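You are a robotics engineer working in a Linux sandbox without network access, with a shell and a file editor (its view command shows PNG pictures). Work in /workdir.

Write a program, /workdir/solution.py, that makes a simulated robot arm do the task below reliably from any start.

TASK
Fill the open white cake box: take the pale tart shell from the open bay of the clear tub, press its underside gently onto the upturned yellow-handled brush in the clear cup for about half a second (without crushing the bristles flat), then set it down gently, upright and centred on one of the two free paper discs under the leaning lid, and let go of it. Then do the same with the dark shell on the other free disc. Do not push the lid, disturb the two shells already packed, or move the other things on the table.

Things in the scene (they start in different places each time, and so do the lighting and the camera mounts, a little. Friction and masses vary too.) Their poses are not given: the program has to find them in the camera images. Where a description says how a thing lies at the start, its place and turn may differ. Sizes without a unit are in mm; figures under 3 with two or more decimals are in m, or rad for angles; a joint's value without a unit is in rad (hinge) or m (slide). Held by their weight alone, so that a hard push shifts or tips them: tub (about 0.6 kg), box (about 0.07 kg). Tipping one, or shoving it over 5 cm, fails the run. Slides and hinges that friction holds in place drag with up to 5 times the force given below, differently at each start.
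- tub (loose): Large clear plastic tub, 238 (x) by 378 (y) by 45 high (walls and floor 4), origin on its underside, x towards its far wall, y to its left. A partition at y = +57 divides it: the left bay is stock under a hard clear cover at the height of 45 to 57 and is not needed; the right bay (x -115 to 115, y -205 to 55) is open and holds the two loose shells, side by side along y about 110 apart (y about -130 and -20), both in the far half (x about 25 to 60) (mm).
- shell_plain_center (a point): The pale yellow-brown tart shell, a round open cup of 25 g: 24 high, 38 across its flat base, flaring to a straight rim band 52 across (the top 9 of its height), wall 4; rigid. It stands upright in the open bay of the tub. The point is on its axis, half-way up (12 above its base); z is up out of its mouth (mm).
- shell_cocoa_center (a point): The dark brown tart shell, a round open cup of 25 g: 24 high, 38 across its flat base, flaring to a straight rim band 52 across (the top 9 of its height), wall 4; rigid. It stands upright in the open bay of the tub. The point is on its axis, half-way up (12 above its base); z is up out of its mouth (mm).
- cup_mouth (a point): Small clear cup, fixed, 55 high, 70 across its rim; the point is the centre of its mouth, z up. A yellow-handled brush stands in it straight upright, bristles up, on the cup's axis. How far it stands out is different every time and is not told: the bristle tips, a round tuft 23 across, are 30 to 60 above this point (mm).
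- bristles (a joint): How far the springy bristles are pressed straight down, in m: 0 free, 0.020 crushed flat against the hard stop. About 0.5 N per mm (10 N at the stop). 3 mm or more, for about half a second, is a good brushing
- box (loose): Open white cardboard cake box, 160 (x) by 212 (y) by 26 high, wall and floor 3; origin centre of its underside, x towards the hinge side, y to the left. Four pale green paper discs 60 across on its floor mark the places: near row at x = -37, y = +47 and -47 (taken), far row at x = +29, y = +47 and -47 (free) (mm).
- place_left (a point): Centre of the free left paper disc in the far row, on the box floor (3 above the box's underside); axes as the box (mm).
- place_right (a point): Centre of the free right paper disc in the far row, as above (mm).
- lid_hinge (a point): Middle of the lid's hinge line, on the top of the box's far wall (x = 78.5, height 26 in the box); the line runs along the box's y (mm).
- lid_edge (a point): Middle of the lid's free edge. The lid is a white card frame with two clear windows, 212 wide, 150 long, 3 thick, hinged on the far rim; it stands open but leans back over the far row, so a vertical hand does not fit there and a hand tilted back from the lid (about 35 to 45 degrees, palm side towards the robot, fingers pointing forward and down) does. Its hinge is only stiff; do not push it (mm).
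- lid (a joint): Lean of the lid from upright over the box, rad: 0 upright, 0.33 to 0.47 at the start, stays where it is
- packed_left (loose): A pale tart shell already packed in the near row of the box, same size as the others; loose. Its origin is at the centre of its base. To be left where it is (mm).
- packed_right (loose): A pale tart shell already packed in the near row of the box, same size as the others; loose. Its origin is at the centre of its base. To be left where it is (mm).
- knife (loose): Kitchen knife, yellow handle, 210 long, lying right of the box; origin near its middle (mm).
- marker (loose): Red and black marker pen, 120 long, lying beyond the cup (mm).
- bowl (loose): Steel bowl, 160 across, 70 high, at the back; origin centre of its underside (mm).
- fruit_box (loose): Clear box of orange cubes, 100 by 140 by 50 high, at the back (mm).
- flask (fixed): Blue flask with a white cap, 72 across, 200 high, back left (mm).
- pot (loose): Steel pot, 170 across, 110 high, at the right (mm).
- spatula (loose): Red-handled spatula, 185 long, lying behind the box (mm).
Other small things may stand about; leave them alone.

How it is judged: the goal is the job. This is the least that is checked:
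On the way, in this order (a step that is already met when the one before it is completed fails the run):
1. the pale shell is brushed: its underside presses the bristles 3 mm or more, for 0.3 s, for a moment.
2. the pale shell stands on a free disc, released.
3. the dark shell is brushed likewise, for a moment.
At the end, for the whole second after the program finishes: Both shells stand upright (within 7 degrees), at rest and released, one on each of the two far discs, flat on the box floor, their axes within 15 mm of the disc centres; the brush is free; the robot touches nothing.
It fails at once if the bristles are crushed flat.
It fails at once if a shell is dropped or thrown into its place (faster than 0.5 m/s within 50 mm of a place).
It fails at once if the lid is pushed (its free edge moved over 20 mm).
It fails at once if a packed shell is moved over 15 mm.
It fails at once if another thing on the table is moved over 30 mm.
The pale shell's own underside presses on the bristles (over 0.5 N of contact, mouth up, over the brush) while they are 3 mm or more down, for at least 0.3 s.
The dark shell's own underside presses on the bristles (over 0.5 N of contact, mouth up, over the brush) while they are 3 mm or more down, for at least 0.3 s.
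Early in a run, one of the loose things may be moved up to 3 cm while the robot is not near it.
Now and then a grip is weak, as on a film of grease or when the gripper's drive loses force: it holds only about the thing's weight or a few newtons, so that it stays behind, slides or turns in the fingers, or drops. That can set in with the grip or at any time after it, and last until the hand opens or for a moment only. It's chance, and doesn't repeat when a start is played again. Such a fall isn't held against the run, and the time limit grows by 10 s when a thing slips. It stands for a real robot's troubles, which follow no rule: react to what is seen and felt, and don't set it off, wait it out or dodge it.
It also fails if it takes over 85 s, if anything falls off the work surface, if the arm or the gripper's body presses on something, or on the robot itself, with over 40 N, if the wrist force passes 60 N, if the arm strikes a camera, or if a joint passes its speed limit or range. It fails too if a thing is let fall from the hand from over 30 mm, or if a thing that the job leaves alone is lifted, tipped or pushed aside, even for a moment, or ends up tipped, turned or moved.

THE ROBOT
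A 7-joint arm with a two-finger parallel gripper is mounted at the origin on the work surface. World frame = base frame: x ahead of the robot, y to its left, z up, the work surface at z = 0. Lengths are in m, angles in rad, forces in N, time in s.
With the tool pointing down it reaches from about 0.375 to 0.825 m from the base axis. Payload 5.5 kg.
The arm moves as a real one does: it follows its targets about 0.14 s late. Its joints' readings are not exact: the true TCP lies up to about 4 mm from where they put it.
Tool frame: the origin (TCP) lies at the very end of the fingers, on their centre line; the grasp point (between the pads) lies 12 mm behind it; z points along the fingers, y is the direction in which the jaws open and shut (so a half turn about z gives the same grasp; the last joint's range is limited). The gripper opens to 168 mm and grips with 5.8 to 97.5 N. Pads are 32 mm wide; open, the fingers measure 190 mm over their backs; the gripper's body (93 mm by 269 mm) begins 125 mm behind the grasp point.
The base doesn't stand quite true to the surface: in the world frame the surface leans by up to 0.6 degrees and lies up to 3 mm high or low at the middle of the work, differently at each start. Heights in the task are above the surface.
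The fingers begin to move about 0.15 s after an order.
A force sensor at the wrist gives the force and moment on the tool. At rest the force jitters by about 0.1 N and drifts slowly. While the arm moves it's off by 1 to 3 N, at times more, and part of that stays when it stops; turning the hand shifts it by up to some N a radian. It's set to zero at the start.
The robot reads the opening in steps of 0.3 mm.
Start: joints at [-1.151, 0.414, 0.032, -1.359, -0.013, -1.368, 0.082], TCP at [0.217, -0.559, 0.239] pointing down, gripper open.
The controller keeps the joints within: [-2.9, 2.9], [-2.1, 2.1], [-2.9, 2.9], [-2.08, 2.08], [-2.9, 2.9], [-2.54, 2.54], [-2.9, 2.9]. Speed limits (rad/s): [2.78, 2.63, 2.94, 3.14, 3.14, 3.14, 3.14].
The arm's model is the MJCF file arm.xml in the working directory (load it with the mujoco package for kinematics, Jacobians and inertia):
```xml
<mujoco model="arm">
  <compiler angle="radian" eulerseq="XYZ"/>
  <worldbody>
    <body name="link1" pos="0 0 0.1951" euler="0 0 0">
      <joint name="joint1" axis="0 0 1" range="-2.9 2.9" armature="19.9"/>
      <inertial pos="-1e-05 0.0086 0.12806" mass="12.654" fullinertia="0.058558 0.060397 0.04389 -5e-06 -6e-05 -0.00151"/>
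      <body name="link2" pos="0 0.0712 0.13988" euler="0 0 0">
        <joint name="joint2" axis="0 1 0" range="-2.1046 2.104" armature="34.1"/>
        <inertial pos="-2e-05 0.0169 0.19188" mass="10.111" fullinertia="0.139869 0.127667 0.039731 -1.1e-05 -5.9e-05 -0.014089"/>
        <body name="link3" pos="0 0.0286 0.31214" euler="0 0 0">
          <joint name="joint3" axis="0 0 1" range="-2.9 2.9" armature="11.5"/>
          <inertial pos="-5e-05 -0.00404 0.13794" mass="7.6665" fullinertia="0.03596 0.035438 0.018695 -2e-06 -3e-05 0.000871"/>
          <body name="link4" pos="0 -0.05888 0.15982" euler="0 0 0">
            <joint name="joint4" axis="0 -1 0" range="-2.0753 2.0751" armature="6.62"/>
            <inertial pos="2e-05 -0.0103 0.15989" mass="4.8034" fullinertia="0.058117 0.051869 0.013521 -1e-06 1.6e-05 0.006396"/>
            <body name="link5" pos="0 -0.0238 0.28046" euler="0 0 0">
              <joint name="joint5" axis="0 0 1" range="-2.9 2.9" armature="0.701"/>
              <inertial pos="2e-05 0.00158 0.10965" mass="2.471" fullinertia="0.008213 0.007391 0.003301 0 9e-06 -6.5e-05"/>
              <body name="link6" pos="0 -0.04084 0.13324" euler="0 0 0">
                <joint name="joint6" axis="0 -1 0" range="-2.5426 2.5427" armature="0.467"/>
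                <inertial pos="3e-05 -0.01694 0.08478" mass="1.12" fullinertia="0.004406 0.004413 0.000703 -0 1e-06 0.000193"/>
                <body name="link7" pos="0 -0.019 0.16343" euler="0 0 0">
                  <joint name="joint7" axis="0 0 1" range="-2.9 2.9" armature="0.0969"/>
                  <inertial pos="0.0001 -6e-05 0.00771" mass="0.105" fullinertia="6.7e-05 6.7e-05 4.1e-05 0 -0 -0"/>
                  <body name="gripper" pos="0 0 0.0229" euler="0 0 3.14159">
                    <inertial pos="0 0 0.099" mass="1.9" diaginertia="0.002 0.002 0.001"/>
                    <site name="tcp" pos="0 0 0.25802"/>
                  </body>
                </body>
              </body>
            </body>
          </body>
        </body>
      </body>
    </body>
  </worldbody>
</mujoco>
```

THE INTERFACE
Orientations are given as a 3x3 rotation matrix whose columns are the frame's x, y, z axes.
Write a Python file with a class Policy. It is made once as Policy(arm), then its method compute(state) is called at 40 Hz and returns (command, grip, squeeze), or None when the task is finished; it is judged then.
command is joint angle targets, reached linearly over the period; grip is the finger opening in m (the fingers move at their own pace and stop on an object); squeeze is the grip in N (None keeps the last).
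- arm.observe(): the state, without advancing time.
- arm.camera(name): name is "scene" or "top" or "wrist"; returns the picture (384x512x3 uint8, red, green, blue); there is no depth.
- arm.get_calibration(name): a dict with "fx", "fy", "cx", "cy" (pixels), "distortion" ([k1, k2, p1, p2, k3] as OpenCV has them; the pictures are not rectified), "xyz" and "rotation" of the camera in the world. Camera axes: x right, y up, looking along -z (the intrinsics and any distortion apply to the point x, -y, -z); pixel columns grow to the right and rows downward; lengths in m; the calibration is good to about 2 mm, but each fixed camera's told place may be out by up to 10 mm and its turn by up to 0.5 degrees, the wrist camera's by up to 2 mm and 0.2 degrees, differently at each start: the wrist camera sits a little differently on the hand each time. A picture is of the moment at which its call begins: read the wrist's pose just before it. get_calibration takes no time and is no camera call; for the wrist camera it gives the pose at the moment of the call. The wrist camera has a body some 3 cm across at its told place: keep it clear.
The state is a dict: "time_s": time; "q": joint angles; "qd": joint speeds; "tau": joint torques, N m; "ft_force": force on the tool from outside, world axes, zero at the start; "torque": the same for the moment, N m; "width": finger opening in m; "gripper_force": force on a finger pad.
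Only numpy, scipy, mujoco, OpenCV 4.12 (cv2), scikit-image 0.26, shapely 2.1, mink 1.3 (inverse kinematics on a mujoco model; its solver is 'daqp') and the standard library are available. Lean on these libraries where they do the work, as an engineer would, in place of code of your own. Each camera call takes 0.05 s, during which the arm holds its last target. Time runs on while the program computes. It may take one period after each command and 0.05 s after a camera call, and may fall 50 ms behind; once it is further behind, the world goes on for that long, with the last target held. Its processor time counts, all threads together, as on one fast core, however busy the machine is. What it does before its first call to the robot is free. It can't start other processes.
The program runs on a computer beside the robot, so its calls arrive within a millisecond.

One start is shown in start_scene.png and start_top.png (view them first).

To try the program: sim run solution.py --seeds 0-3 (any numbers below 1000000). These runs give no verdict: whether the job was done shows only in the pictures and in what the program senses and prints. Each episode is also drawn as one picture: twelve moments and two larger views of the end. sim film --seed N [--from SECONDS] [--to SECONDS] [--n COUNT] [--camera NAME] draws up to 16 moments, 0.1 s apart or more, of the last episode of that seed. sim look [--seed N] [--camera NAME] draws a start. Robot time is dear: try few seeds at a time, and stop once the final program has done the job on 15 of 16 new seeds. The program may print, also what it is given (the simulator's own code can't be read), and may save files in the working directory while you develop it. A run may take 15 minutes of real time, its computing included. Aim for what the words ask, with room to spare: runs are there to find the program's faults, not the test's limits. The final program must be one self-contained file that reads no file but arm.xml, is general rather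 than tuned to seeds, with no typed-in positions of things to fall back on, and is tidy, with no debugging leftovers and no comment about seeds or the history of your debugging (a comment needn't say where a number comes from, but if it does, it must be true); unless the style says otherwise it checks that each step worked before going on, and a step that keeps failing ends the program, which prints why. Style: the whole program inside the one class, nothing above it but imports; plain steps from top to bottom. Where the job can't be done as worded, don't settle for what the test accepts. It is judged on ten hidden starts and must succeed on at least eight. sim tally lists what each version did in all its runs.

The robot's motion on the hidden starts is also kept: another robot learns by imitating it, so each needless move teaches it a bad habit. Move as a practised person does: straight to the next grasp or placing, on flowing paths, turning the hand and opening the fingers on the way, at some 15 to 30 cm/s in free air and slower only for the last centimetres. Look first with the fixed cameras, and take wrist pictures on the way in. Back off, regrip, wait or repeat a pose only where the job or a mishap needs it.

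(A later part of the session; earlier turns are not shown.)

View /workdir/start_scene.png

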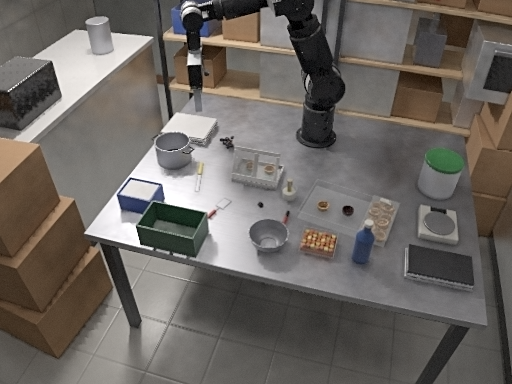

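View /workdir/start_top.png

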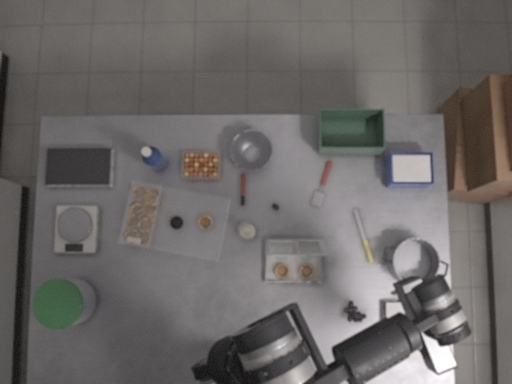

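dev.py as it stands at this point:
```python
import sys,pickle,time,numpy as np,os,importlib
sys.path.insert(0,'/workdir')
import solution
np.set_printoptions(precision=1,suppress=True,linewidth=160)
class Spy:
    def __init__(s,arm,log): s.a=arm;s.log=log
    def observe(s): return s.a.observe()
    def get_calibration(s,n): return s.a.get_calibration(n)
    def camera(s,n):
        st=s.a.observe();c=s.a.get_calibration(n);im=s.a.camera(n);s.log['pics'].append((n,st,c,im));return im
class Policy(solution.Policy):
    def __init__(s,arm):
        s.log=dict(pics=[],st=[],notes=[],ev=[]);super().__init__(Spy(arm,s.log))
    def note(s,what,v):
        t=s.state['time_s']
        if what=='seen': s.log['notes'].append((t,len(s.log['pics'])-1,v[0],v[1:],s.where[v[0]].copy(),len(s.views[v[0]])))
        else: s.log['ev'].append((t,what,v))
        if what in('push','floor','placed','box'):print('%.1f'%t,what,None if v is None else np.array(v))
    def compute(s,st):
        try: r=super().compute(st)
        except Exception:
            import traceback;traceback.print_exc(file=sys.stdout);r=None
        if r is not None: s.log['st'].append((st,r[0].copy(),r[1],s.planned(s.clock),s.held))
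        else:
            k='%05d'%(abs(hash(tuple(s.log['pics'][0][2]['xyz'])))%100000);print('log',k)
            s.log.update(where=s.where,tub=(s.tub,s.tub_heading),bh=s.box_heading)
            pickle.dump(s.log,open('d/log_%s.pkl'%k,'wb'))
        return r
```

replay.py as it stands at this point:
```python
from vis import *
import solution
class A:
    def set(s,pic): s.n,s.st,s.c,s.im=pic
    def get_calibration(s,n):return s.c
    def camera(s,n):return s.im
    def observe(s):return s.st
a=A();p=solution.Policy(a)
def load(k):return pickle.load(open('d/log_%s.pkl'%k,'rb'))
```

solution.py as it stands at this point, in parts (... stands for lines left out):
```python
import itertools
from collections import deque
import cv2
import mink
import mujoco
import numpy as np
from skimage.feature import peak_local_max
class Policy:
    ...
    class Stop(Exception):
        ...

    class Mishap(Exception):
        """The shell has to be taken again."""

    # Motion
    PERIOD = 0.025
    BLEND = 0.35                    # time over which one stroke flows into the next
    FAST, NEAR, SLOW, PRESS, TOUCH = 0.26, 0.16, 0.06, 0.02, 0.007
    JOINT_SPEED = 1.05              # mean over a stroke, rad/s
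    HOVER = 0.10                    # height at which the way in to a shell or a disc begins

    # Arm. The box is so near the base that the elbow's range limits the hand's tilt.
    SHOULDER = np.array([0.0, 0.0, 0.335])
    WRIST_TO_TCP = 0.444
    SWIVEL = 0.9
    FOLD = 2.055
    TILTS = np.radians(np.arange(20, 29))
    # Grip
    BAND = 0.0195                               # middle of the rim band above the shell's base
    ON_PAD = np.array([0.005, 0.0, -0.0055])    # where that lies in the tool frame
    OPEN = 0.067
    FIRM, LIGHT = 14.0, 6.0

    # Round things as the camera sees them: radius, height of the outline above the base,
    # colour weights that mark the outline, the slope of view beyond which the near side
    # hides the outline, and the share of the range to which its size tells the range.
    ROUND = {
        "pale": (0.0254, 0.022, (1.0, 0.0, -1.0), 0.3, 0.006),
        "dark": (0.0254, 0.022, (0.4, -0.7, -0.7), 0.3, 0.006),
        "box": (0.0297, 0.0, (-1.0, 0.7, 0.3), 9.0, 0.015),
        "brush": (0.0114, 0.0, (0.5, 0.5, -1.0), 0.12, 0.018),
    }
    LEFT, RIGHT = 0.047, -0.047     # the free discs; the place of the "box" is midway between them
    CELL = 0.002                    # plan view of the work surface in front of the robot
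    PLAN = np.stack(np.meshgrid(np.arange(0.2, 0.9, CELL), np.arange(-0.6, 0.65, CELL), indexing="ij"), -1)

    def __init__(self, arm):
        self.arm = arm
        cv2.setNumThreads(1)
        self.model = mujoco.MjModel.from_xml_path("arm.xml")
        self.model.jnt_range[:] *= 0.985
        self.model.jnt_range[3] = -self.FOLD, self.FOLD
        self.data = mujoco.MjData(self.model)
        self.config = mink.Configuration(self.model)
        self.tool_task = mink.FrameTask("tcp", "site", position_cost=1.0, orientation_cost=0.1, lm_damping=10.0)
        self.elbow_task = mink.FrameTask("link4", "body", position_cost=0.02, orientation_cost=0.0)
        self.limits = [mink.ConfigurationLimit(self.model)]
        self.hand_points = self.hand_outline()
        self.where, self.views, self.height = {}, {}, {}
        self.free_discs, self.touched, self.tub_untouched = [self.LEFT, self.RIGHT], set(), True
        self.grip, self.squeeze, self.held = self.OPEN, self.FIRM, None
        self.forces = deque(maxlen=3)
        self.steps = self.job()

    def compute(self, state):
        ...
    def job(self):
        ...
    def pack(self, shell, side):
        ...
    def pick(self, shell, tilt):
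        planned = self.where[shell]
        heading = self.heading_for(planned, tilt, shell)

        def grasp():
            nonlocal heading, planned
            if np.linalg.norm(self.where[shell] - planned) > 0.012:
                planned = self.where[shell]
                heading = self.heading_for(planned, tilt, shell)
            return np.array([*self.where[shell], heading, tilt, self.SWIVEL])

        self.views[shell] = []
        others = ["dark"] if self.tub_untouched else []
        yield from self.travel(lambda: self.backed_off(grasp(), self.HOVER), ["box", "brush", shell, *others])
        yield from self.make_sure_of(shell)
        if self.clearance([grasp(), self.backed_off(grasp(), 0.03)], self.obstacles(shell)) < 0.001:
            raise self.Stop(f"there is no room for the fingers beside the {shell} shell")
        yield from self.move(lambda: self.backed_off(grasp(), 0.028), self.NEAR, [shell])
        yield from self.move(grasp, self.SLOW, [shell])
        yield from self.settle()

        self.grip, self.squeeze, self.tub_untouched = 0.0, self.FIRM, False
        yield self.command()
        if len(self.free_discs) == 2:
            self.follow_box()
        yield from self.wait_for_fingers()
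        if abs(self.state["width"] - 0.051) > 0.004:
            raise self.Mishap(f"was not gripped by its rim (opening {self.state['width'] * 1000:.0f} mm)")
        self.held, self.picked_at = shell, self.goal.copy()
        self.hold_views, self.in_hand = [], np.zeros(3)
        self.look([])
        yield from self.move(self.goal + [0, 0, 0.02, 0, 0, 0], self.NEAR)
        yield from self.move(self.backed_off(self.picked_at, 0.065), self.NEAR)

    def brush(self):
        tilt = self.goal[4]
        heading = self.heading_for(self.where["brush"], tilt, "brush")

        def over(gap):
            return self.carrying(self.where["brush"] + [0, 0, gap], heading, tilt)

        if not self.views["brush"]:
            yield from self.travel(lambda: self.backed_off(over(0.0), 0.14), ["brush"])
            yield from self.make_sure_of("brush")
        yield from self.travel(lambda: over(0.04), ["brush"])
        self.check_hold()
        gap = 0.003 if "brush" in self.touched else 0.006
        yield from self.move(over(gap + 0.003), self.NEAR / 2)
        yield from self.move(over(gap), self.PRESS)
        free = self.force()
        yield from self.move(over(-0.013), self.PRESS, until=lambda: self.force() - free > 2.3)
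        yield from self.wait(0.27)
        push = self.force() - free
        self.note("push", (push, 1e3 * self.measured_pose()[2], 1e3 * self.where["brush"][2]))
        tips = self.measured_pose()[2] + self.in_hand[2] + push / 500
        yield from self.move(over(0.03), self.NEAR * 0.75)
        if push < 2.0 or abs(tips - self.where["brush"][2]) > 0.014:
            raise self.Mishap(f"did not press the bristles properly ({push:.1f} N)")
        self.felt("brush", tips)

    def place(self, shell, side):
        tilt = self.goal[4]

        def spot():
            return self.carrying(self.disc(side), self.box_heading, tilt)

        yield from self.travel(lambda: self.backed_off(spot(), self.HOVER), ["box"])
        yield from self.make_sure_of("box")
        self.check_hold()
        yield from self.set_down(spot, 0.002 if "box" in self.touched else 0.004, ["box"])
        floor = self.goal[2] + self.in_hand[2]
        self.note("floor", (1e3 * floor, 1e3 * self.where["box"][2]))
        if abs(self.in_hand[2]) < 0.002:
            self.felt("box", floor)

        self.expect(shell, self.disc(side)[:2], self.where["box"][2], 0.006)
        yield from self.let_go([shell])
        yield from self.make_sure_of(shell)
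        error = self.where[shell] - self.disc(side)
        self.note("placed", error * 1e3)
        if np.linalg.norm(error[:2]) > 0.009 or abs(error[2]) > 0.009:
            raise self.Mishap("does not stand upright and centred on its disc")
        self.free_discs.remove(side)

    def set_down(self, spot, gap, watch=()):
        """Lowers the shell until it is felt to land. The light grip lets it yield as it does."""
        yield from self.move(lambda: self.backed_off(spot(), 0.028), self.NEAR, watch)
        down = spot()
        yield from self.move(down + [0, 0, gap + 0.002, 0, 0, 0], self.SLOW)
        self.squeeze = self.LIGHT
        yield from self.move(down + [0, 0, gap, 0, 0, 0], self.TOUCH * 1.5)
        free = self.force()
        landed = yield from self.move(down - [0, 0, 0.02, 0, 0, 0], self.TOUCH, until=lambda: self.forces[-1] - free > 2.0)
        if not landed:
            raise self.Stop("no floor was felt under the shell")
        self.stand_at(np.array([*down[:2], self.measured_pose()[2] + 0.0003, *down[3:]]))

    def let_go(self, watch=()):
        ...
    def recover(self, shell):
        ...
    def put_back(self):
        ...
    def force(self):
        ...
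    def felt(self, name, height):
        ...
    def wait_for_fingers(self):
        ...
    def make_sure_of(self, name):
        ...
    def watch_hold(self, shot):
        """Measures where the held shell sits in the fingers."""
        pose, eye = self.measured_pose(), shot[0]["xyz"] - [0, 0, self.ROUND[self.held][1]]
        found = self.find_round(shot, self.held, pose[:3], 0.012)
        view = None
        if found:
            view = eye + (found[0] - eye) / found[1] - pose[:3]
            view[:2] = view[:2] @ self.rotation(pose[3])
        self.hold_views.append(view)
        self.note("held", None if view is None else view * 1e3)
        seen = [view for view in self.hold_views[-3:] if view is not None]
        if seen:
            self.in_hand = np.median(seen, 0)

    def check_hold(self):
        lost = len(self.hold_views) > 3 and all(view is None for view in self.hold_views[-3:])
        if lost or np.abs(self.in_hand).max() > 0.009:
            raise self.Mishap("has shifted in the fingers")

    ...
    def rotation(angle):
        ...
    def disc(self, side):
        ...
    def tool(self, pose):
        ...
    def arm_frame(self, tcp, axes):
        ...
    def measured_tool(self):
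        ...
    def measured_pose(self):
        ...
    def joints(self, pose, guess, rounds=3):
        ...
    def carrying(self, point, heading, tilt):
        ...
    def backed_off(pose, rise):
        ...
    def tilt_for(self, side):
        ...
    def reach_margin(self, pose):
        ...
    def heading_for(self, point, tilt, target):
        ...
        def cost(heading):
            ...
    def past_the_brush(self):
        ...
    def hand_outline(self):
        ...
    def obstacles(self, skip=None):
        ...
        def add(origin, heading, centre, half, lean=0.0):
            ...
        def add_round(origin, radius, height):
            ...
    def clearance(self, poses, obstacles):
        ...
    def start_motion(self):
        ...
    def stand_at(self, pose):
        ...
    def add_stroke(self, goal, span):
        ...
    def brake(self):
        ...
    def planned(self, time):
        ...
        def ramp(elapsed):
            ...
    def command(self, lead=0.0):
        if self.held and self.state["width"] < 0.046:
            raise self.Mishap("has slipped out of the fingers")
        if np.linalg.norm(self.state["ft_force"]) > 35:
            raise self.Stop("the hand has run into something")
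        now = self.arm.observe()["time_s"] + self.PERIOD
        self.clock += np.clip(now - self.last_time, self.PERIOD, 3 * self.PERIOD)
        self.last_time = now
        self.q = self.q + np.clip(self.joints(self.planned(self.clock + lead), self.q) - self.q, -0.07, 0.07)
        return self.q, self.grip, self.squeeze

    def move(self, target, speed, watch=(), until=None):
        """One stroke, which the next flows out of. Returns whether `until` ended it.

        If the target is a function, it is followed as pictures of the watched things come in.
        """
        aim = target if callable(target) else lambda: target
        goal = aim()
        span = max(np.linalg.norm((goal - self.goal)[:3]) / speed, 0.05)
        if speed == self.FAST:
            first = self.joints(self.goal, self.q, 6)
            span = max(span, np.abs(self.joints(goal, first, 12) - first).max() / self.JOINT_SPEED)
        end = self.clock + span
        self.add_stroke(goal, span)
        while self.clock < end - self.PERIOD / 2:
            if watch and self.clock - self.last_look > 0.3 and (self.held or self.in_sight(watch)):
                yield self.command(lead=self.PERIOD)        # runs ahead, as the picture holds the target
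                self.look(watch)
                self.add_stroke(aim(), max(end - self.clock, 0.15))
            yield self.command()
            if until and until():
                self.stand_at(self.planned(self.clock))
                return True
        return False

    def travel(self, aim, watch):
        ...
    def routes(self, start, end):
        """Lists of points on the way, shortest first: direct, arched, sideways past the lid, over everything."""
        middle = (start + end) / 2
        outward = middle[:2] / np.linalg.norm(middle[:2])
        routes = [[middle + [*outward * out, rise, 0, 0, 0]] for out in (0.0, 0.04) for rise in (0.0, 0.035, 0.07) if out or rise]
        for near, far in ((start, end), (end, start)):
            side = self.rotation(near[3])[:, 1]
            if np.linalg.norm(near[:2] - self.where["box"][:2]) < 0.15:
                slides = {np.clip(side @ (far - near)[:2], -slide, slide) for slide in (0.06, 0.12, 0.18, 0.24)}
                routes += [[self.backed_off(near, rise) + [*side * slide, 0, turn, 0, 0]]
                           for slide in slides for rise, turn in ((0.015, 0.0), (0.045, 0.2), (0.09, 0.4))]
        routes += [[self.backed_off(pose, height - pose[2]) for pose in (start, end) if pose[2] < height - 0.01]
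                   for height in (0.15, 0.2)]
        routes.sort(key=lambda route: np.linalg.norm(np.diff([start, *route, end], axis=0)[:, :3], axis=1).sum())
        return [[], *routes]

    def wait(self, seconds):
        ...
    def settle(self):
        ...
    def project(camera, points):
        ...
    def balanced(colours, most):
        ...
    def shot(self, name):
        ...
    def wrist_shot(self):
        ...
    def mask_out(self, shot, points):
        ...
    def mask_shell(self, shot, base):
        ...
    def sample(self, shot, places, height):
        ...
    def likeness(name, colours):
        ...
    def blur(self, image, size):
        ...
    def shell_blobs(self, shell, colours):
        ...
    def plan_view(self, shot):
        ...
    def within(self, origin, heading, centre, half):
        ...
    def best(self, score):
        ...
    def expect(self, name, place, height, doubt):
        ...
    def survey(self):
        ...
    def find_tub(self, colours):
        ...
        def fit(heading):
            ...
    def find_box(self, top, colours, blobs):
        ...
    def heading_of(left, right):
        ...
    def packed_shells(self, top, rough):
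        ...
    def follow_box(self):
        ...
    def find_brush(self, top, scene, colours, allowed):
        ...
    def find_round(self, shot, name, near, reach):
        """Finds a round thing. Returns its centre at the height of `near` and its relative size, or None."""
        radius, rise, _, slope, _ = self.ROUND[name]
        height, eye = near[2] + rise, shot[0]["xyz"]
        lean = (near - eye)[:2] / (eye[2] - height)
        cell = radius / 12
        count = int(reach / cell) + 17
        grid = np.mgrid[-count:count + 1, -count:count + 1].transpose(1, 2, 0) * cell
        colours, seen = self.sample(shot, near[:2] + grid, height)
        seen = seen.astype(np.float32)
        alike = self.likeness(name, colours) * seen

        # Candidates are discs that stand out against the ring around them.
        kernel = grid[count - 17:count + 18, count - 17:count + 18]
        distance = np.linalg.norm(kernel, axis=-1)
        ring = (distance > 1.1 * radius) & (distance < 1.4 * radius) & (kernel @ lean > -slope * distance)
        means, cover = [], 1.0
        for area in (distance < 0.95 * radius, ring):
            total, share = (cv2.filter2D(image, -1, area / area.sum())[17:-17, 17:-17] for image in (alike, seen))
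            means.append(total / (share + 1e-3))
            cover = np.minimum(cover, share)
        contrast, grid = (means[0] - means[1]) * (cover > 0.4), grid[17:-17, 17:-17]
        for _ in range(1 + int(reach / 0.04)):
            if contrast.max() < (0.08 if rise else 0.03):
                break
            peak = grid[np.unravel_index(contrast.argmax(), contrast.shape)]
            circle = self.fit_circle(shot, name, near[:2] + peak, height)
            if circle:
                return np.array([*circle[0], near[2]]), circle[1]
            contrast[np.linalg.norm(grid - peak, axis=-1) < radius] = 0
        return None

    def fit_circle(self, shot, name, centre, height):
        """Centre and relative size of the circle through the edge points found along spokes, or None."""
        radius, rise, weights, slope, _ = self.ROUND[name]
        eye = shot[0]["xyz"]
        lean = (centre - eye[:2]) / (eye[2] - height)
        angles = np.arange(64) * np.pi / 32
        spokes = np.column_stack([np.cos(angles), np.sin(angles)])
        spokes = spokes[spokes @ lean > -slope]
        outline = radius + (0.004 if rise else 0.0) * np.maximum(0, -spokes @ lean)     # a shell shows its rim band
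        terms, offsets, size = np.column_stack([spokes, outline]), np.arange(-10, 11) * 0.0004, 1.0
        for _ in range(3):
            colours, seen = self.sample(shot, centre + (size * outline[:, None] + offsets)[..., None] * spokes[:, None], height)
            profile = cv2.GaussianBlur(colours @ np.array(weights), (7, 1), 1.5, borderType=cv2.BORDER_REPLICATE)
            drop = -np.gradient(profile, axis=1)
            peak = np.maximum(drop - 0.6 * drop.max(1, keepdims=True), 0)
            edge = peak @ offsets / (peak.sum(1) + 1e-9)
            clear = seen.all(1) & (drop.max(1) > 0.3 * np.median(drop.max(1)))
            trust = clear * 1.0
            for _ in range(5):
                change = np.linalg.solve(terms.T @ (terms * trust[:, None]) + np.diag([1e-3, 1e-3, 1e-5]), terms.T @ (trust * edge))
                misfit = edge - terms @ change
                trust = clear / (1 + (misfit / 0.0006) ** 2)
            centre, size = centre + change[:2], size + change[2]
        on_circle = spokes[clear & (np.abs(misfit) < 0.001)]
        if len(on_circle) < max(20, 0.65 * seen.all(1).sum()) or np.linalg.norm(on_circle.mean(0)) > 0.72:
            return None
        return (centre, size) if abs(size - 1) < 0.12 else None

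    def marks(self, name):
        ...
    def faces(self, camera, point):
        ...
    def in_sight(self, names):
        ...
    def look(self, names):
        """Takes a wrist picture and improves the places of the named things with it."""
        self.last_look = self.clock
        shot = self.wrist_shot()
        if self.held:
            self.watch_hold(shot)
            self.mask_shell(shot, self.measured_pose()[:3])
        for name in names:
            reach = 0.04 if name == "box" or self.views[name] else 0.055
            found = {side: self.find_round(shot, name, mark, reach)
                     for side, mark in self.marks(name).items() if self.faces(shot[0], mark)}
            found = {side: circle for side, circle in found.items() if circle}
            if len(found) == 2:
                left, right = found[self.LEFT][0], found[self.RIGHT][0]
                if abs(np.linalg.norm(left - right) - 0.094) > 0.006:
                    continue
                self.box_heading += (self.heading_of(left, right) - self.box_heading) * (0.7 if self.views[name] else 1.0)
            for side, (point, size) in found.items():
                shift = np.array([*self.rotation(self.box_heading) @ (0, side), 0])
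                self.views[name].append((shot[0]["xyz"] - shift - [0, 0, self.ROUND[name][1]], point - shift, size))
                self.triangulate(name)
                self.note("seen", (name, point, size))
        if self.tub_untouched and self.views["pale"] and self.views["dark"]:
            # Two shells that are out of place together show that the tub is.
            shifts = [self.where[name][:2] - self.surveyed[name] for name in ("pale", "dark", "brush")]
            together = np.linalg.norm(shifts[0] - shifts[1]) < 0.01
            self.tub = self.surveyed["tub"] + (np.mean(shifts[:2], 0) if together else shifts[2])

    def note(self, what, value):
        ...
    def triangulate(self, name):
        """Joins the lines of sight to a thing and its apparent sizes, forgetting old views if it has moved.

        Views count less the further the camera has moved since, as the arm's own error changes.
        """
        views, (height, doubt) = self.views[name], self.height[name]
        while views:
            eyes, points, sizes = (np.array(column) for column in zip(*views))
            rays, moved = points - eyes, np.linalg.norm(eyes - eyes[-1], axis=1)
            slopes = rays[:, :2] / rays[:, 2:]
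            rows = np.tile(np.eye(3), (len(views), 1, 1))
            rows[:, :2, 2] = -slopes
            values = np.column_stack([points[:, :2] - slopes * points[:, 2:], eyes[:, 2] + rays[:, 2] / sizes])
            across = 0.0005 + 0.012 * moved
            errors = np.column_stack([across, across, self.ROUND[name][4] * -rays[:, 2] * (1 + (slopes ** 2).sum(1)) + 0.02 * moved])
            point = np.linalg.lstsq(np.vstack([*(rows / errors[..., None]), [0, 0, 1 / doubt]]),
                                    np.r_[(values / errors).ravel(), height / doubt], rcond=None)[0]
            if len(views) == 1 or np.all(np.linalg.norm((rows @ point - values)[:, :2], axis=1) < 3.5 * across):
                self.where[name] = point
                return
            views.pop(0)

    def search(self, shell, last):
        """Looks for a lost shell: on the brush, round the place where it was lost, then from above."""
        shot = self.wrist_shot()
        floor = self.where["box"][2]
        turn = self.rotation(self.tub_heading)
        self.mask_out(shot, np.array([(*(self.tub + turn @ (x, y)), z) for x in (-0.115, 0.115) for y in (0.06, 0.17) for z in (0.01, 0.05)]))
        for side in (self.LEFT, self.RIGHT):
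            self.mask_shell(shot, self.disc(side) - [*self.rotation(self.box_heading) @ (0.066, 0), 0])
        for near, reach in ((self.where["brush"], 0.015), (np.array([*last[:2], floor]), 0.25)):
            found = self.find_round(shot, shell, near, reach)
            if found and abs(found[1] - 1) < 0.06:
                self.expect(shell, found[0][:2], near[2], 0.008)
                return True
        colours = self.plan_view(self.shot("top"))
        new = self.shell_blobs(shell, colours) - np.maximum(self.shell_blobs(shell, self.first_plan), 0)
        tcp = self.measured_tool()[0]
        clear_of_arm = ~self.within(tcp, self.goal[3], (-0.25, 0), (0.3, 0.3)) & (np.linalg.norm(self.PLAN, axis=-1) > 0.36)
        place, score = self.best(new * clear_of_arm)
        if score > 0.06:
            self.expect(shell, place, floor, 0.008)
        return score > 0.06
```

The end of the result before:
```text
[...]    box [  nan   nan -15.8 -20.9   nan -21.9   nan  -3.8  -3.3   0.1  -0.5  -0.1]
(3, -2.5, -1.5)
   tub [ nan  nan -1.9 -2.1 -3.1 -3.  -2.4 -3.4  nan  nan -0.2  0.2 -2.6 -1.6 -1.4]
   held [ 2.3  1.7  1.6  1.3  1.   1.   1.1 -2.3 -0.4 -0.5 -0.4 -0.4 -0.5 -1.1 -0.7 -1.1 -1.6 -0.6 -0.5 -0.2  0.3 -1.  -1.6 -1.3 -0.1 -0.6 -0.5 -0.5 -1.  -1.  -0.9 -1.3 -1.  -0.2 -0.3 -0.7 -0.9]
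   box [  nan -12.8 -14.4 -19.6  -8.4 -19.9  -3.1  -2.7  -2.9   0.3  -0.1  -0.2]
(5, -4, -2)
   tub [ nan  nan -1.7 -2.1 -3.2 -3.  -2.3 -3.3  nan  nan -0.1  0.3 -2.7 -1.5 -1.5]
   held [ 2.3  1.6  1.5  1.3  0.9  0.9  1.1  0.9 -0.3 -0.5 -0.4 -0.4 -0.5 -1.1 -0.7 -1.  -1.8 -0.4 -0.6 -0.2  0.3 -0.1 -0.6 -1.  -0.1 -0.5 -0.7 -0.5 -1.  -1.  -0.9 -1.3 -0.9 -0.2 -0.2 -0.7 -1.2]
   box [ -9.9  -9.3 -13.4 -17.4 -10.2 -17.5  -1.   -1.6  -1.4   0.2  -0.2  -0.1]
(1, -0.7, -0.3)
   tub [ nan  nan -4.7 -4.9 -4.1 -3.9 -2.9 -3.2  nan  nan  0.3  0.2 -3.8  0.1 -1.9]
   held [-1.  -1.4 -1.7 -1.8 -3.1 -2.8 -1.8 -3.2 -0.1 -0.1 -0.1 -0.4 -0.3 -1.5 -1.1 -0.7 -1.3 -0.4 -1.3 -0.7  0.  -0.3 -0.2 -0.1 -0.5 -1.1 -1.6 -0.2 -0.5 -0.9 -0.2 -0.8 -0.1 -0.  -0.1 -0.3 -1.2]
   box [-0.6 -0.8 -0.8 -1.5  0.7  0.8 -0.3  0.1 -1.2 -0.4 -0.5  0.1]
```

```bash
cd /workdir; python - <<'E'
s=open('solution.py').read()
def rep(a,b):
    global s
    assert s.count(a)==1,(s.count(a),a);s=s.replace(a,b)
rep('''(0.0254, 0.022, (1.0, 0.0, -1.0), 0.3, 0.006)''','''(0.0255, 0.022, [(1.0, 0.0, -1.0)], 0.3, 0.006)''')
rep('''(0.0254, 0.022, (0.4, -0.7, -0.7), 0.3, 0.006)''','''(0.0254, 0.022, [(1.0, -0.73, -0.32), (1.0, -1.0, -0.7)], 0.3, 0.012)''')
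rep("(-1.0, 0.7, 0.3), 9.0","[(-1.0, 0.7, 0.3)], 9.0");rep("(0.5, 0.5, -1.0), 0.12","[(0.5, 0.5, -1.0)], 0.12")
rep("# colour weights that mark the outline,","# colour mixes that mark the outline,")
rep("radius, rise, _, slope, _ = self.ROUND[name]","radius, rise, mixes, slope, _ = self.ROUND[name]")
rep('''            circle = self.fit_circle(shot, name, near[:2] + peak, height)
            if circle:
                return np.array([*circle[0], near[2]]), circle[1]
''','''            for mix in mixes:
                circle = self.fit_circle(shot, name, mix, near[:2] + peak, height)
                if circle:
                    return np.array([*circle[0], near[2]]), circle[1]
''')
rep("def fit_circle(self, shot, name, centre","def fit_circle(self, shot, name, mix, centre");rep("radius, rise, weights, slope, _ =","radius, rise, _, slope, _ =");rep("np.array(weights)","np.array(mix)")
rep('''                self.where[name] = point
                return
''','''                level = np.clip(point[2], height - 2.5 * doubt, height + 2.5 * doubt)
                self.where[name] = point + (level - point[2]) * np.array([*slopes[-1], 1.0])
                return
''')
rep('''        seen = [view for view in self.hold_views[-3:] if view is not None]
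        if seen:
            self.in_hand = np.median(seen, 0)
''','''        seen = [view for view in self.hold_views[-3:] if view is not None][-2:]
        if len(seen) == 2 and np.abs(seen[0] - seen[1]).max() < 0.003:
            self.in_hand = np.mean(seen, 0)
''')
rep('''        if np.linalg.norm(error[:2]) > 0.009 or abs(error[2]) > 0.009:''','''        if np.linalg.norm(error[:2]) > 0.009:''')
rep('''self.where["box"][2], 0.006)''','''self.where["box"][2], 0.001)''')
rep('''        self.grip, self.squeeze, self.tub_untouched = 0.0, self.FIRM, False
        yield self.command()
''','''        self.grip, self.squeeze = 0.0, self.FIRM
        yield self.command()
        if self.tub_floor is None:
            self.tub_floor = self.where[shell][2]
            self.expect("dark", self.where["dark"][:2], self.tub_floor, 0.0006)
''')
rep("self.free_discs, self.touched, self.tub_untouched = [self.LEFT, self.RIGHT], set(), True","self.free_discs, self.touched, self.tub_floor = [self.LEFT, self.RIGHT], set(), None")
rep('["dark"] if self.tub_untouched else []','["dark"] if self.tub_floor is None else []')
rep("if self.tub_untouched and self.views","if self.tub_floor is None and self.views")
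rep("self.force() - free > 2.3","self.force() - free > 2.1");rep("push < 2.0","push < 1.9")
rep('''        if abs(self.in_hand[2]) < 0.002:
            self.felt("box", floor)''','''        if abs(self.in_hand[2]) < 0.004:
            self.felt("box", floor)''')
rep('''                self.expect(shell, found[0][:2], near[2], 0.008)
''','''                on_brush = near is self.where["brush"]
                self.expect(shell, found[0][:2], near[2] if on_brush else self.floor_at(found[0][:2]), 0.001)
''')
rep("self.expect(shell, place, floor, 0.008)","self.expect(shell, place, self.floor_at(place), 0.001)")
rep('''        floor = self.where["box"][2]
        turn =''','''        turn =''');rep("np.array([*last[:2], floor])","np.array([*last[:2], self.floor_at(last[:2])])")
rep('''    def search(''','''    def floor_at(self, place):
        """Height of what a shell stands on: the tub's floor, the box's floor or the surface between them."""
        box, tub_floor = self.where["box"], self.where["dark"][2] if self.tub_floor is None else self.tub_floor
        if np.all(np.abs((place - self.tub) @ self.rotation(self.tub_heading) + (0, 0.075)) < (0.115, 0.13)):
            return tub_floor
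        if np.all(np.abs((place - box[:2]) @ self.rotation(self.box_heading) + (0.029, 0)) < (0.08, 0.106)):
            return box[2]
        return np.interp(place[1], (box[1], self.tub[1]), (box[2] - 0.003, tub_floor - 0.004))

    def search(''')
open('solution.py','w').write(s)
E
cat >> mock.py <<'E'
    if V.max()>2.2:
        i=V.max(1).argmax();print(Q[i-24:i+24:3])
E
python mock.py | grep -A17 '^12 '| cut -c1-220; sim run dev.py --seeds 7-12
```

```text
12 T22.4 [28, 19, 28, 102] v 2.73 j7 t13.3 err 0.1mm 0.1deg low 0.0 q4 -2.008 q6 -0.81 q7 -2.63 clr 9@20.3 cpu 0.21 0.026 []:18 []:18 [118]:18 [118]:18 []:18 [118]:18 
[[ 0.2961  0.8581 -1.3464 -1.9352  1.4624 -1.0712 -1.4923]
 [ 0.3651  0.8556 -1.3621 -1.9537  1.4614 -1.0505 -1.4516]
 [ 0.4354  0.8538 -1.3767 -1.97    1.459  -1.0288 -1.4068]
 [ 0.5067  0.8528 -1.3901 -1.9841  1.4547 -1.0062 -1.3579]
 [ 0.5785  0.8525 -1.4021 -1.9959  1.4485 -0.9827 -1.3047]
 [ 0.644   0.8508 -1.4101 -2.0045  1.4406 -0.9626 -1.2602]
 [ 0.677   0.8418 -1.4085 -2.0076  1.437  -0.9655 -1.2796]
 [ 0.6587  0.8292 -1.3955 -2.0008  1.4412 -1.0107 -1.3938]
 [ 0.5905  0.8237 -1.3686 -1.9758  1.4415 -1.1011 -1.5802]
 [ 0.503   0.8336 -1.3312 -1.9285  1.4267 -1.2132 -1.7797]
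 [ 0.4292  0.8538 -1.2899 -1.8655  1.3986 -1.3166 -1.9519]
 [ 0.3744  0.877  -1.2452 -1.7907  1.3604 -1.4035 -2.0975]
 [ 0.3376  0.9011 -1.1985 -1.7072  1.3156 -1.4758 -2.2223]
 [ 0.3163  0.9256 -1.1512 -1.6173  1.2667 -1.5368 -2.3309]
 [ 0.3079  0.9503 -1.1046 -1.5245  1.2157 -1.5886 -2.4264]
 [ 0.3104  0.9728 -1.0647 -1.4464  1.1725 -1.6251 -2.5015]]
13 T23.5 [28, 17, 28, 100] v 1.49 j1 t1.0 err 0.0mm 0.1deg low 0.0 q4 -1.967 q6 -0.78 q7 -2.44 clr 9@21.3 cpu 0.28 0.040 []:18 []:18 [118]:18 [118]:18 []:18 [118]:18 
seed 7: ran (26.64 s, 0.17 s of it while the program computed)
  peaks (forces smoothed over 0.04 s; joint_speed as a share of its limit): {'wrist_N': 10.26, 'joint_speed': 0.62}
  printed:
    5.1 box [-0.1  0.1  0.3  0.1]
    9.0 push [  3.9 104.6 114.5]
    13.3 floor [-2.2  2.6]
    14.3 placed [-1.5 -0.7  0.3]
    21.0 push [  4.  106.7 110.4]
    23.9 floor [-0.9 -1.3]
    25.0 placed [ 1.8 -0.7  0. ]
    Both shells brushed and packed in 25.3 s.
    log 17012
seed 8: ran (27.82 s, 0.17 s of it while the program computed)
  peaks (forces smoothed over 0.04 s; joint_speed as a share of its limit): {'wrist_N': 9.88, 'joint_speed': 0.63}
  printed:
    4.8 box [0.5 0.6 0.5 0.7]
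    8.7 push [  3.6 102.9 114.1]
    13.2 floor [1.2 2.3]
    14.3 placed [-0.  -0.3  0.1]
    20.9 push [  3.9 102.5 109.5]
    25.1 floor [-0.4  1.4]
    26.1 placed [-0.3 -0.2  0.1]
    Both shells brushed and packed in 26.5 s.
    log 74340
seed 9: ran (26.07 s, 0.12 s of it while the program computed)
  peaks (forces smoothed over 0.04 s; joint_speed as a share of its limit): {'wrist_N': 6.5, 'joint_speed': 0.62}
  printed:
    4.5 box [ 0.1  0.2 -0.3  0.3]
    8.1 push [ 3.  89.1 99.5]
    12.2 floor [2.2 3.5]
    13.3 placed [ 0.1 -0.3  0.1]
    20.0 push [ 3.7 90.1 94. ]
    23.3 floor [0.6 2.7]
    24.4 placed [0.2 0.3 0. ]
    Both shells brushed and packed in 24.8 s.
    log 80792
seed 10: ran (25.81 s, 0.18 s of it while the program computed)
  peaks (forces smoothed over 0.04 s; joint_speed as a share of its limit): {'wrist_N': 9.22, 'joint_speed': 0.61}
  printed:
    4.5 box [ 0.2  0.2 -0.  -0.3]
    7.8 push [  4.2 100.8 111.8]
    12.5 floor [-2.5  2.9]
    13.6 placed [-1.7 -1.5  0.9]
    20.0 push [  3.9 100.7 108.5]
    23.0 floor [ 0.8 -2.1]
    24.1 placed [1.1 0.  0.1]
    Both shells brushed and packed in 24.5 s.
    log 82924
seed 11: ran (27.13 s, 0.13 s of it while the program computed)
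  peaks (forces smoothed over 0.04 s; joint_speed as a share of its limit): {'wrist_N': 11.49, 'joint_speed': 0.62}
  printed:
    4.8 box [-0.  -0.1  0.1 -0.1]
    8.3 push [ 3.4 88.6 98.6]
    12.6 floor [-3.7 -1.5]
    13.7 placed [-0.7 -0.7  0.4]
    20.9 push [ 3.9 89.1 93.8]
    24.4 floor [-5.5 -3.5]
    25.5 placed [-0.8 -0.1  0.2]
    Both shells brushed and packed in 25.8 s.
    log 79089
seed 12: ran (26.9 s, 0.2 s of it while the program computed)
  peaks (forces smoothed over 0.04 s; joint_speed as a share of its limit): {'wrist_N': 11.6, 'joint_speed': 0.65}
  printed:
    4.8 box [-0.1  0.2 -0.  -0.1]
    8.2 push [  3.3 101.7 112.4]
    12.7 floor [1.3 5.1]
    13.8 placed [-1.1 -1.   0.5]
    20.9 push [  3.7 104.1 107.5]
    24.1 floor [2.4 1.8]
    25.2 placed [ 0.2 -0.4 -0.3]
    Both shells brushed and packed in 25.6 s.
    log 84454
seed 7 drawn, picture: /workdir/pics/film_48_7.png
seed 8 drawn, picture: /workdir/pics/film_48_8.png
seed 9 drawn, picture: /workdir/pics/film_48_9.png
seed 10 drawn, picture: /workdir/pics/film_48_10.png
seed 11 drawn, picture: /workdir/pics/film_48_11.png
seed 12 drawn, picture: /workdir/pics/film_48_12.png
6 run
```

```bash
cd /workdir; cat > prof.py <<'E'
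from replay import *
import sys
ims=[]
for k in sys.argv[1:]:
    L=load(k);T=np.array([s[0]['time_s'] for s in L['st']]);P=[];V=[]
    for s in L['st']:
        x=fk(s[0]['q'])[0];P.append(x);V.append(np.linalg.norm(fk(s[0]['q']+s[0]['qd']*1e-3)[0]-x)*1e3)
    P=np.array(P);im=np.full((330,1900,3),255,'uint8');sx=1880/T[-1]
    for y in (0,.1,.2,.3):cv2.line(im,(0,int(310-y*900)),(1900,int(310-y*900)),(210,210,210))
    for t in range(int(T[-1])):cv2.putText(im,str(t),(int(t*sx),325),0,.4,(0,0,0))
    for y,c in((np.array(V),(0,0,255)),(P[:,2],(255,0,0)),(np.array([s[0]['ft_force'][2] for s in L['st']])/100+.03,(0,150,0)),(np.array([s[0]['width'] for s in L['st']]),(120,120,120))):
        cv2.polylines(im,[np.c_[T*sx,310-y*900].astype('int32')],False,c,1,cv2.LINE_AA)
    ims.append(im)
cv2.imwrite('d/m.png',np.vstack(ims))
E
python prof.py 74340 82924 79089
```

View /workdir/d/m.png

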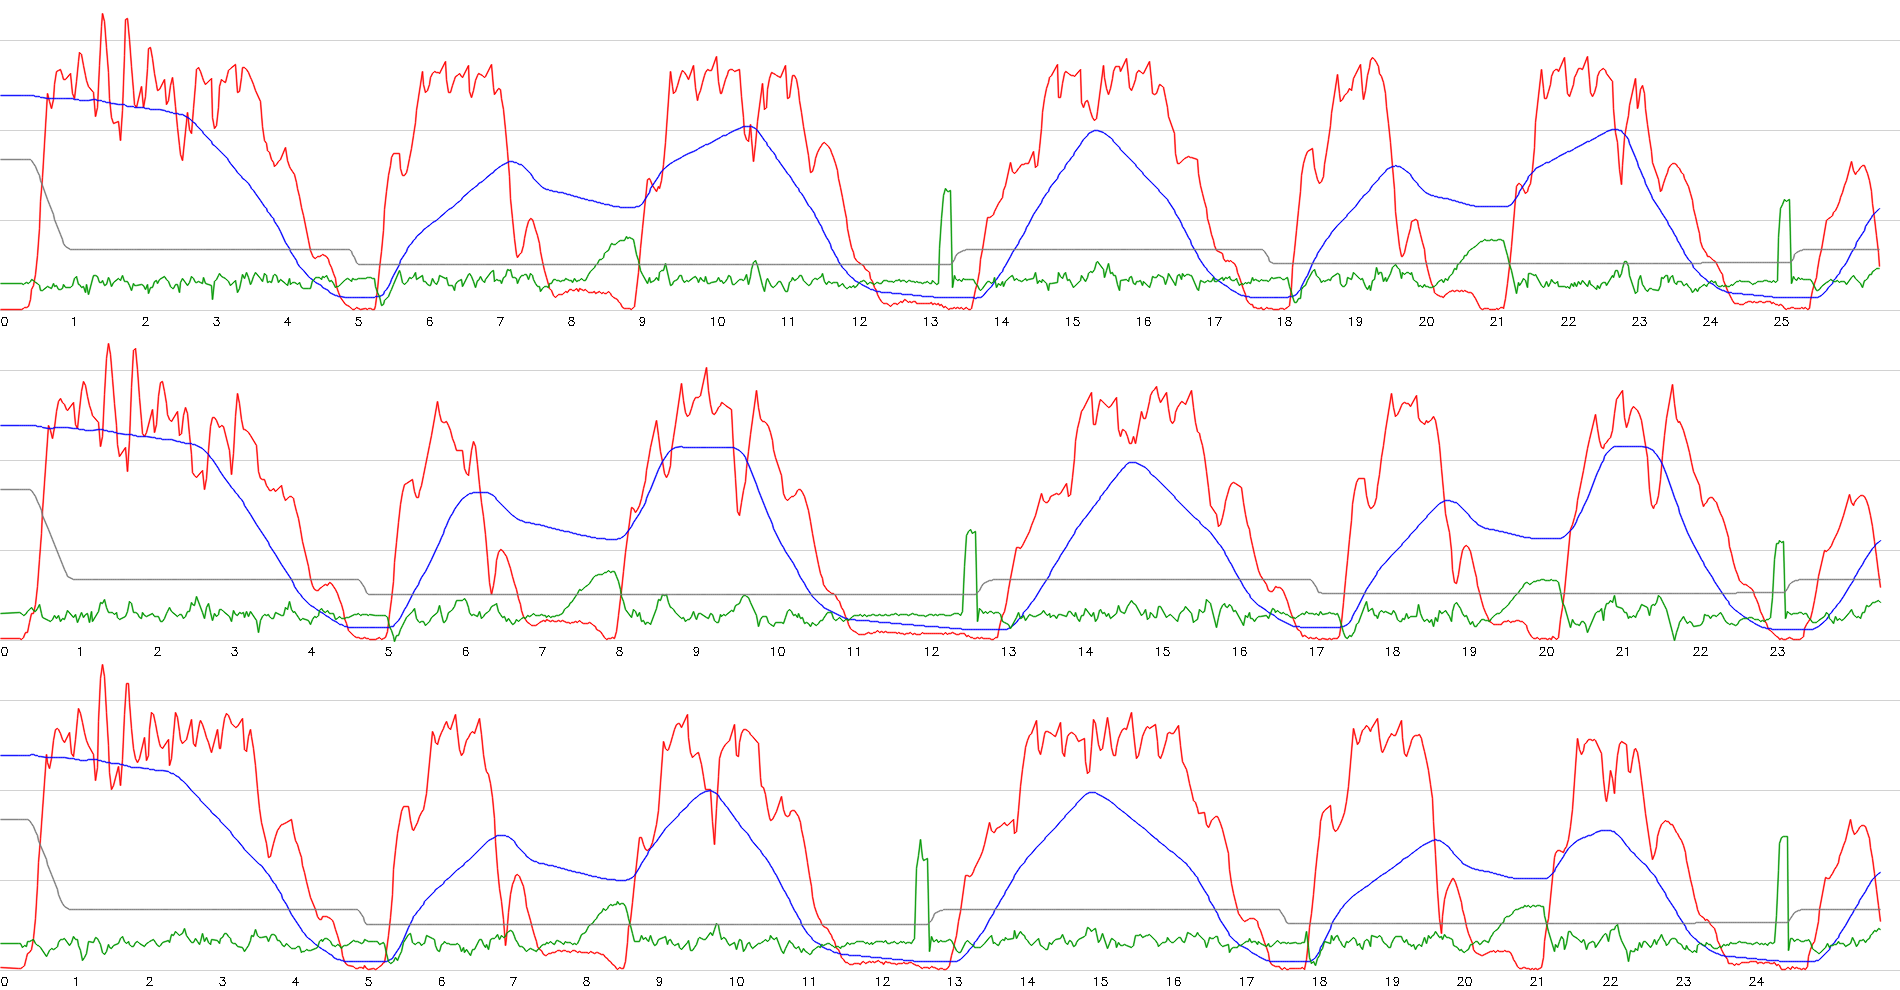

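```bash
cd /workdir; python - <<'E'
s=open('solution.py').read()
def rep(a,b):
    global s
    assert s.count(a)==1,(s.count(a),a);s=s.replace(a,b)
rep("0.06, 0.02, 0.007","0.06, 0.02, 0.005");rep("self.TOUCH * 1.5","self.TOUCH * 2")
rep("(0.0297, 0.0","(0.0298, 0.0");rep("(0.0114, 0.0","(0.0115, 0.0")
rep('''        self.q = self.q + np.clip(self.joints(self.planned(self.clock + lead), self.q) - self.q, -0.07, 0.07)
''','''        step = self.joints(self.planned(self.clock + lead), self.q) - self.q
        self.q = self.q + step * min(1.0, 0.09 / (np.abs(step).max() + 1e-9))
''')
rep('''            span = max(span, np.abs(self.joints(goal, first, 12) - first).max() / self.JOINT_SPEED)''','''            turns = [*self.joints(goal, first, 12) - first, goal[3] - self.goal[3]]
            span = max(span, np.abs(turns).max() / self.JOINT_SPEED)''')
rep('''                slides = {np.clip(side @ (far - near)[:2], -slide, slide) for slide in (0.06, 0.12, 0.18, 0.24)}
                routes += [[self.backed_off(near, rise) + [*side * slide, 0, turn, 0, 0]]
                           for slide in slides for rise, turn in ((0.015, 0.0), (0.045, 0.2), (0.09, 0.4))]
''','''                offset = side @ (far - near)[:2]
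                routes += [[self.backed_off(near, rise) + [*side * np.sign(offset) * slide, 0, turn, 0, 0]]
                           for slide in {min(abs(offset), most) for most in (0.08, 0.16, 0.24)}
                           for rise in (0.015, 0.05, 0.09)
                           for turn in ((far - near)[3] * slide / (np.linalg.norm((far - near)[:2]) + 0.05), 3 * rise)]
''')
rep('''        view = None
        if found:
            view = eye + (found[0] - eye) / found[1] - pose[:3]
            view[:2] = view[:2] @ self.rotation(pose[3])
        self.hold_views.append(view)
        self.note("held", None if view is None else view * 1e3)
        seen = [view for view in self.hold_views[-3:] if view is not None][-2:]
        if len(seen) == 2 and np.abs(seen[0] - seen[1]).max() < 0.003:
            self.in_hand = np.mean(seen, 0)
''','''        self.hold_misses = 0 if found else self.hold_misses + 1
        self.note("held", None)
        if found:
            view = eye + (found[0] - eye) / found[1] - pose[:3]
            self.hold_views.append(np.array([*view[:2] @ self.rotation(pose[3]), view[2]]))
            self.note("held", self.hold_views[-1] * 1e3)
            latest = np.array(self.hold_views[-2:])
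            if np.ptp(latest, axis=0).max() < 0.003 and np.abs(latest - self.in_hand).max(1).min() > 0.003:
                del self.hold_views[:-2]        # two views agree that it has moved
            self.in_hand = np.median(self.hold_views, 0)
''')
rep('''        lost = len(self.hold_views) > 3 and all(view is None for view in self.hold_views[-3:])
        if lost or np.abs(self.in_hand).max() > 0.009:''','''        if (self.hold_views and self.hold_misses > 2) or np.abs(self.in_hand).max() > 0.009:''')
rep("self.hold_views, self.in_hand = [], np.zeros(3)","self.hold_views, self.hold_misses, self.in_hand = [], 0, np.zeros(3)")
rep("lambda: over(0.04)","lambda: over(0.035)")
open('solution.py','w').write(s)
E
python mock.py 1| grep -o 'v [0-9.]* j[0-9] t[0-9.]*\|clr [-0-9]*' | sort | sed -n '1,6p;$p'
cat > drop.py <<'E'
import sys;sys.path.insert(0,'/workdir')
import dev,numpy as np
class Policy(dev.Policy):
    t0=None;t1=None
    def compute(s,st):
        r=super().compute(st)
        if r is None:return r
        t=st['time_s']
        if s.t0 is None:
            g=np.random.default_rng();s.which=g.choice(['pale','dark']);s.t0=-1;s.dt=g.uniform(0,5.8)
        if s.t1 is None and s.held==s.which:s.t1=t+s.dt
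        if s.t1 and s.t1<=t<s.t1+.2 and s.held:
            if t<s.t1+.025:print('DROP',s.which,'%.1f +%.1f'%(t,s.dt),s.measured_pose()[:3]*1e3)
            return r[0],.056,r[2]
        return r
E
sim run drop.py --seeds 13-20 | grep -v 'drawn\|printed'
```

```text
clr 10
clr 10
clr 2
clr 3
clr 5
clr 8
v 1.84 j7 t5.0
seed 13: ran (25.85 s, 0.12 s of it while the program computed)
  peaks (forces smoothed over 0.04 s; joint_speed as a share of its limit): {'wrist_N': 8.55, 'joint_speed': 0.63}
    4.6 box [ 0.3  0.8 -0.1  0.3]
    7.8 push [  3.5  92.6 103.1]
    12.4 floor [0.7 3.2]
    13.5 placed [-0.7 -0.4  0.2]
    DROP dark 19.3 +2.2 [576.9 -72.5 101.6]
    20.1 push [ 3.2 87.1 98.4]
    23.1 floor [2.5 1.1]
    24.2 placed [-0.3 -0.3 -0.2]
    Both shells brushed and packed in 24.6 s.
    log 80182
seed 14: ran (26.44 s, 0.12 s of it while the program computed)
  peaks (forces smoothed over 0.04 s; joint_speed as a share of its limit): {'wrist_N': 6.94, 'joint_speed': 0.63}
    5.1 box [ 0.  -0.1 -0.1  0. ]
    9.0 push [ 4.1 89.8 98.7]
    13.4 floor [-0.4  0.3]
    14.5 placed [-0.  -0.2  0.7]
    21.8 push [ 4.  90.5 95.3]
    At 22.9 s the dark shell has slipped out of the fingers.
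    Stopped at 25.1 s: there is no room for the fingers beside the dark shell.
    log 60213
seed 15: ran (31.63 s, 0.18 s of it while the program computed)
  peaks (forces smoothed over 0.04 s; joint_speed as a share of its limit): {'wrist_N': 9.64, 'joint_speed': 0.67}
    4.8 box [ 0.4 -0.   0.  -0.2]
    8.2 push [ 3.8 88.8 93.9]
    14.0 floor [-10.4  -0.6]
    15.0 placed [-2.9  5.8  2.5]
    DROP dark 19.8 +0.6 [542.7 129.5  51. ]
    At 20.3 s the dark shell has slipped out of the fingers.
    26.5 push [ 4.  88.7 94.5]
    28.8 floor [ -1.8 -10.4]
    29.9 placed [ 3.  -1.9  0.4]
    Both shells brushed and packed in 30.3 s.
    log 51697
seed 16: ran (35.63 s, 0.2 s of it while the program computed)
  peaks (forces smoothed over 0.04 s; joint_speed as a share of its limit): {'wrist_N': 7.7, 'joint_speed': 0.54}
    5.1 box [ 0.1  0.  -0.   0. ]
    8.7 push [ 3.8 86.3 96.7]
    13.3 floor [4.1 6.5]
    14.4 placed [-0.4 -0.4 -0.1]
    DROP dark 19.9 +1.5 [611.5   1.9 113.7]
    At 20.3 s the dark shell has slipped out of the fingers.
    At 24.5 s the dark shell is not seen where it should be.
    At 29.0 s the dark shell was not gripped by its rim (opening 46 mm).
    At 32.5 s the dark shell was not gripped by its rim (opening 46 mm).
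    Stopped at 34.2 s: the dark shell could not be packed in four tries.
    log 24801
seed 17: ran (44.11 s, 0.11 s of it while the program computed)
  peaks (forces smoothed over 0.04 s; joint_speed as a share of its limit): {'wrist_N': 10.29, 'joint_speed': 0.64}
    4.9 box [-0.1  0.4 -0.3 -0.1]
    DROP pale 8.1 +2.9 [510.   -4.4  99. ]
    8.4 push [ -0.8  93.1 104.2]
    At 8.8 s the pale shell did not press the bristles properly (-0.8 N).
    17.8 box [ 0.3  0.8 -0.3  0.2]
    21.3 push [  3.9  97.5 104.2]
    25.7 floor [1.3 3.3]
    26.8 placed [-0.7 -0.4 -0.4]
    At 31.4 s the dark shell has slipped out of the fingers.
    37.9 push [  4.5  92.3 103.9]
    41.4 floor [1.8 1.6]
    42.4 placed [ 1.7 -0.5 -0.3]
    Both shells brushed and packed in 42.8 s.
    log 17108
seed 18: ran (34.38 s, 0.21 s of it while the program computed)
  peaks (forces smoothed over 0.04 s; joint_speed as a share of its limit): {'wrist_N': 7.47, 'joint_speed': 0.58}
    4.9 box [ 0.  -0.1  0.3 -0.4]
    At 5.6 s the pale shell has slipped out of the fingers.
    8.5 box [-0.2  0.   0.   0.1]
    DROP pale 9.1 +3.9 [660.3 152.2   7.2]
    At 9.6 s the pale shell has slipped out of the fingers.
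    12.7 box [ 0.1 -0.1  0.2 -0.4]
    16.2 push [  3.7  96.4 104. ]
    20.6 floor [1.1 3.9]
    21.7 placed [-0.6 -0.8  0.2]
    28.1 push [  3.8  97.6 102.4]
    31.6 floor [1.2 1.8]
    32.6 placed [-0.3 -0.1 -0.1]
    Both shells brushed and packed in 33.0 s.
    log 56825
seed 19: ran (29.55 s, 0.15 s of it while the program computed)
  peaks (forces smoothed over 0.04 s; joint_speed as a share of its limit): {'wrist_N': 7.85, 'joint_speed': 0.62}
    4.8 box [-0.1  0.2 -0.1 -0.1]
    8.0 push [  4.2 100.1 109.9]
    11.9 floor [-0.8  1.6]
    13.0 placed [-0.5 -0.6  0.3]
    At 17.4 s the dark shell has slipped out of the fingers.
    24.0 push [  3.9 100.9 106.5]
    26.8 floor [-0.2 -1. ]
    27.9 placed [ 1.4 -0.   0.1]
    Both shells brushed and packed in 28.2 s.
    log 88011
seed 20: ran (36.08 s, 0.12 s of it while the program computed)
  peaks (forces smoothed over 0.04 s; joint_speed as a share of its limit): {'wrist_N': 6.37, 'joint_speed': 0.64}
    4.6 box [-0.5  0.8  0.8  1. ]
    7.6 push [ 3.8 78.2 89.4]
    12.7 floor [-0.2  4.9]
    13.8 placed [-1.4 -0.2 -0.7]
    DROP dark 18.9 +1.6 [562.1 -34.3 119.3]
    19.8 push [ 3.5 86.  85.3]
    At 21.3 s the dark shell has shifted in the fingers.
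    33.3 floor [1.6 5. ]
    34.4 placed [-0.9  0.4  0. ]
    Both shells brushed and packed in 34.8 s.
    log 41704
8 run
```

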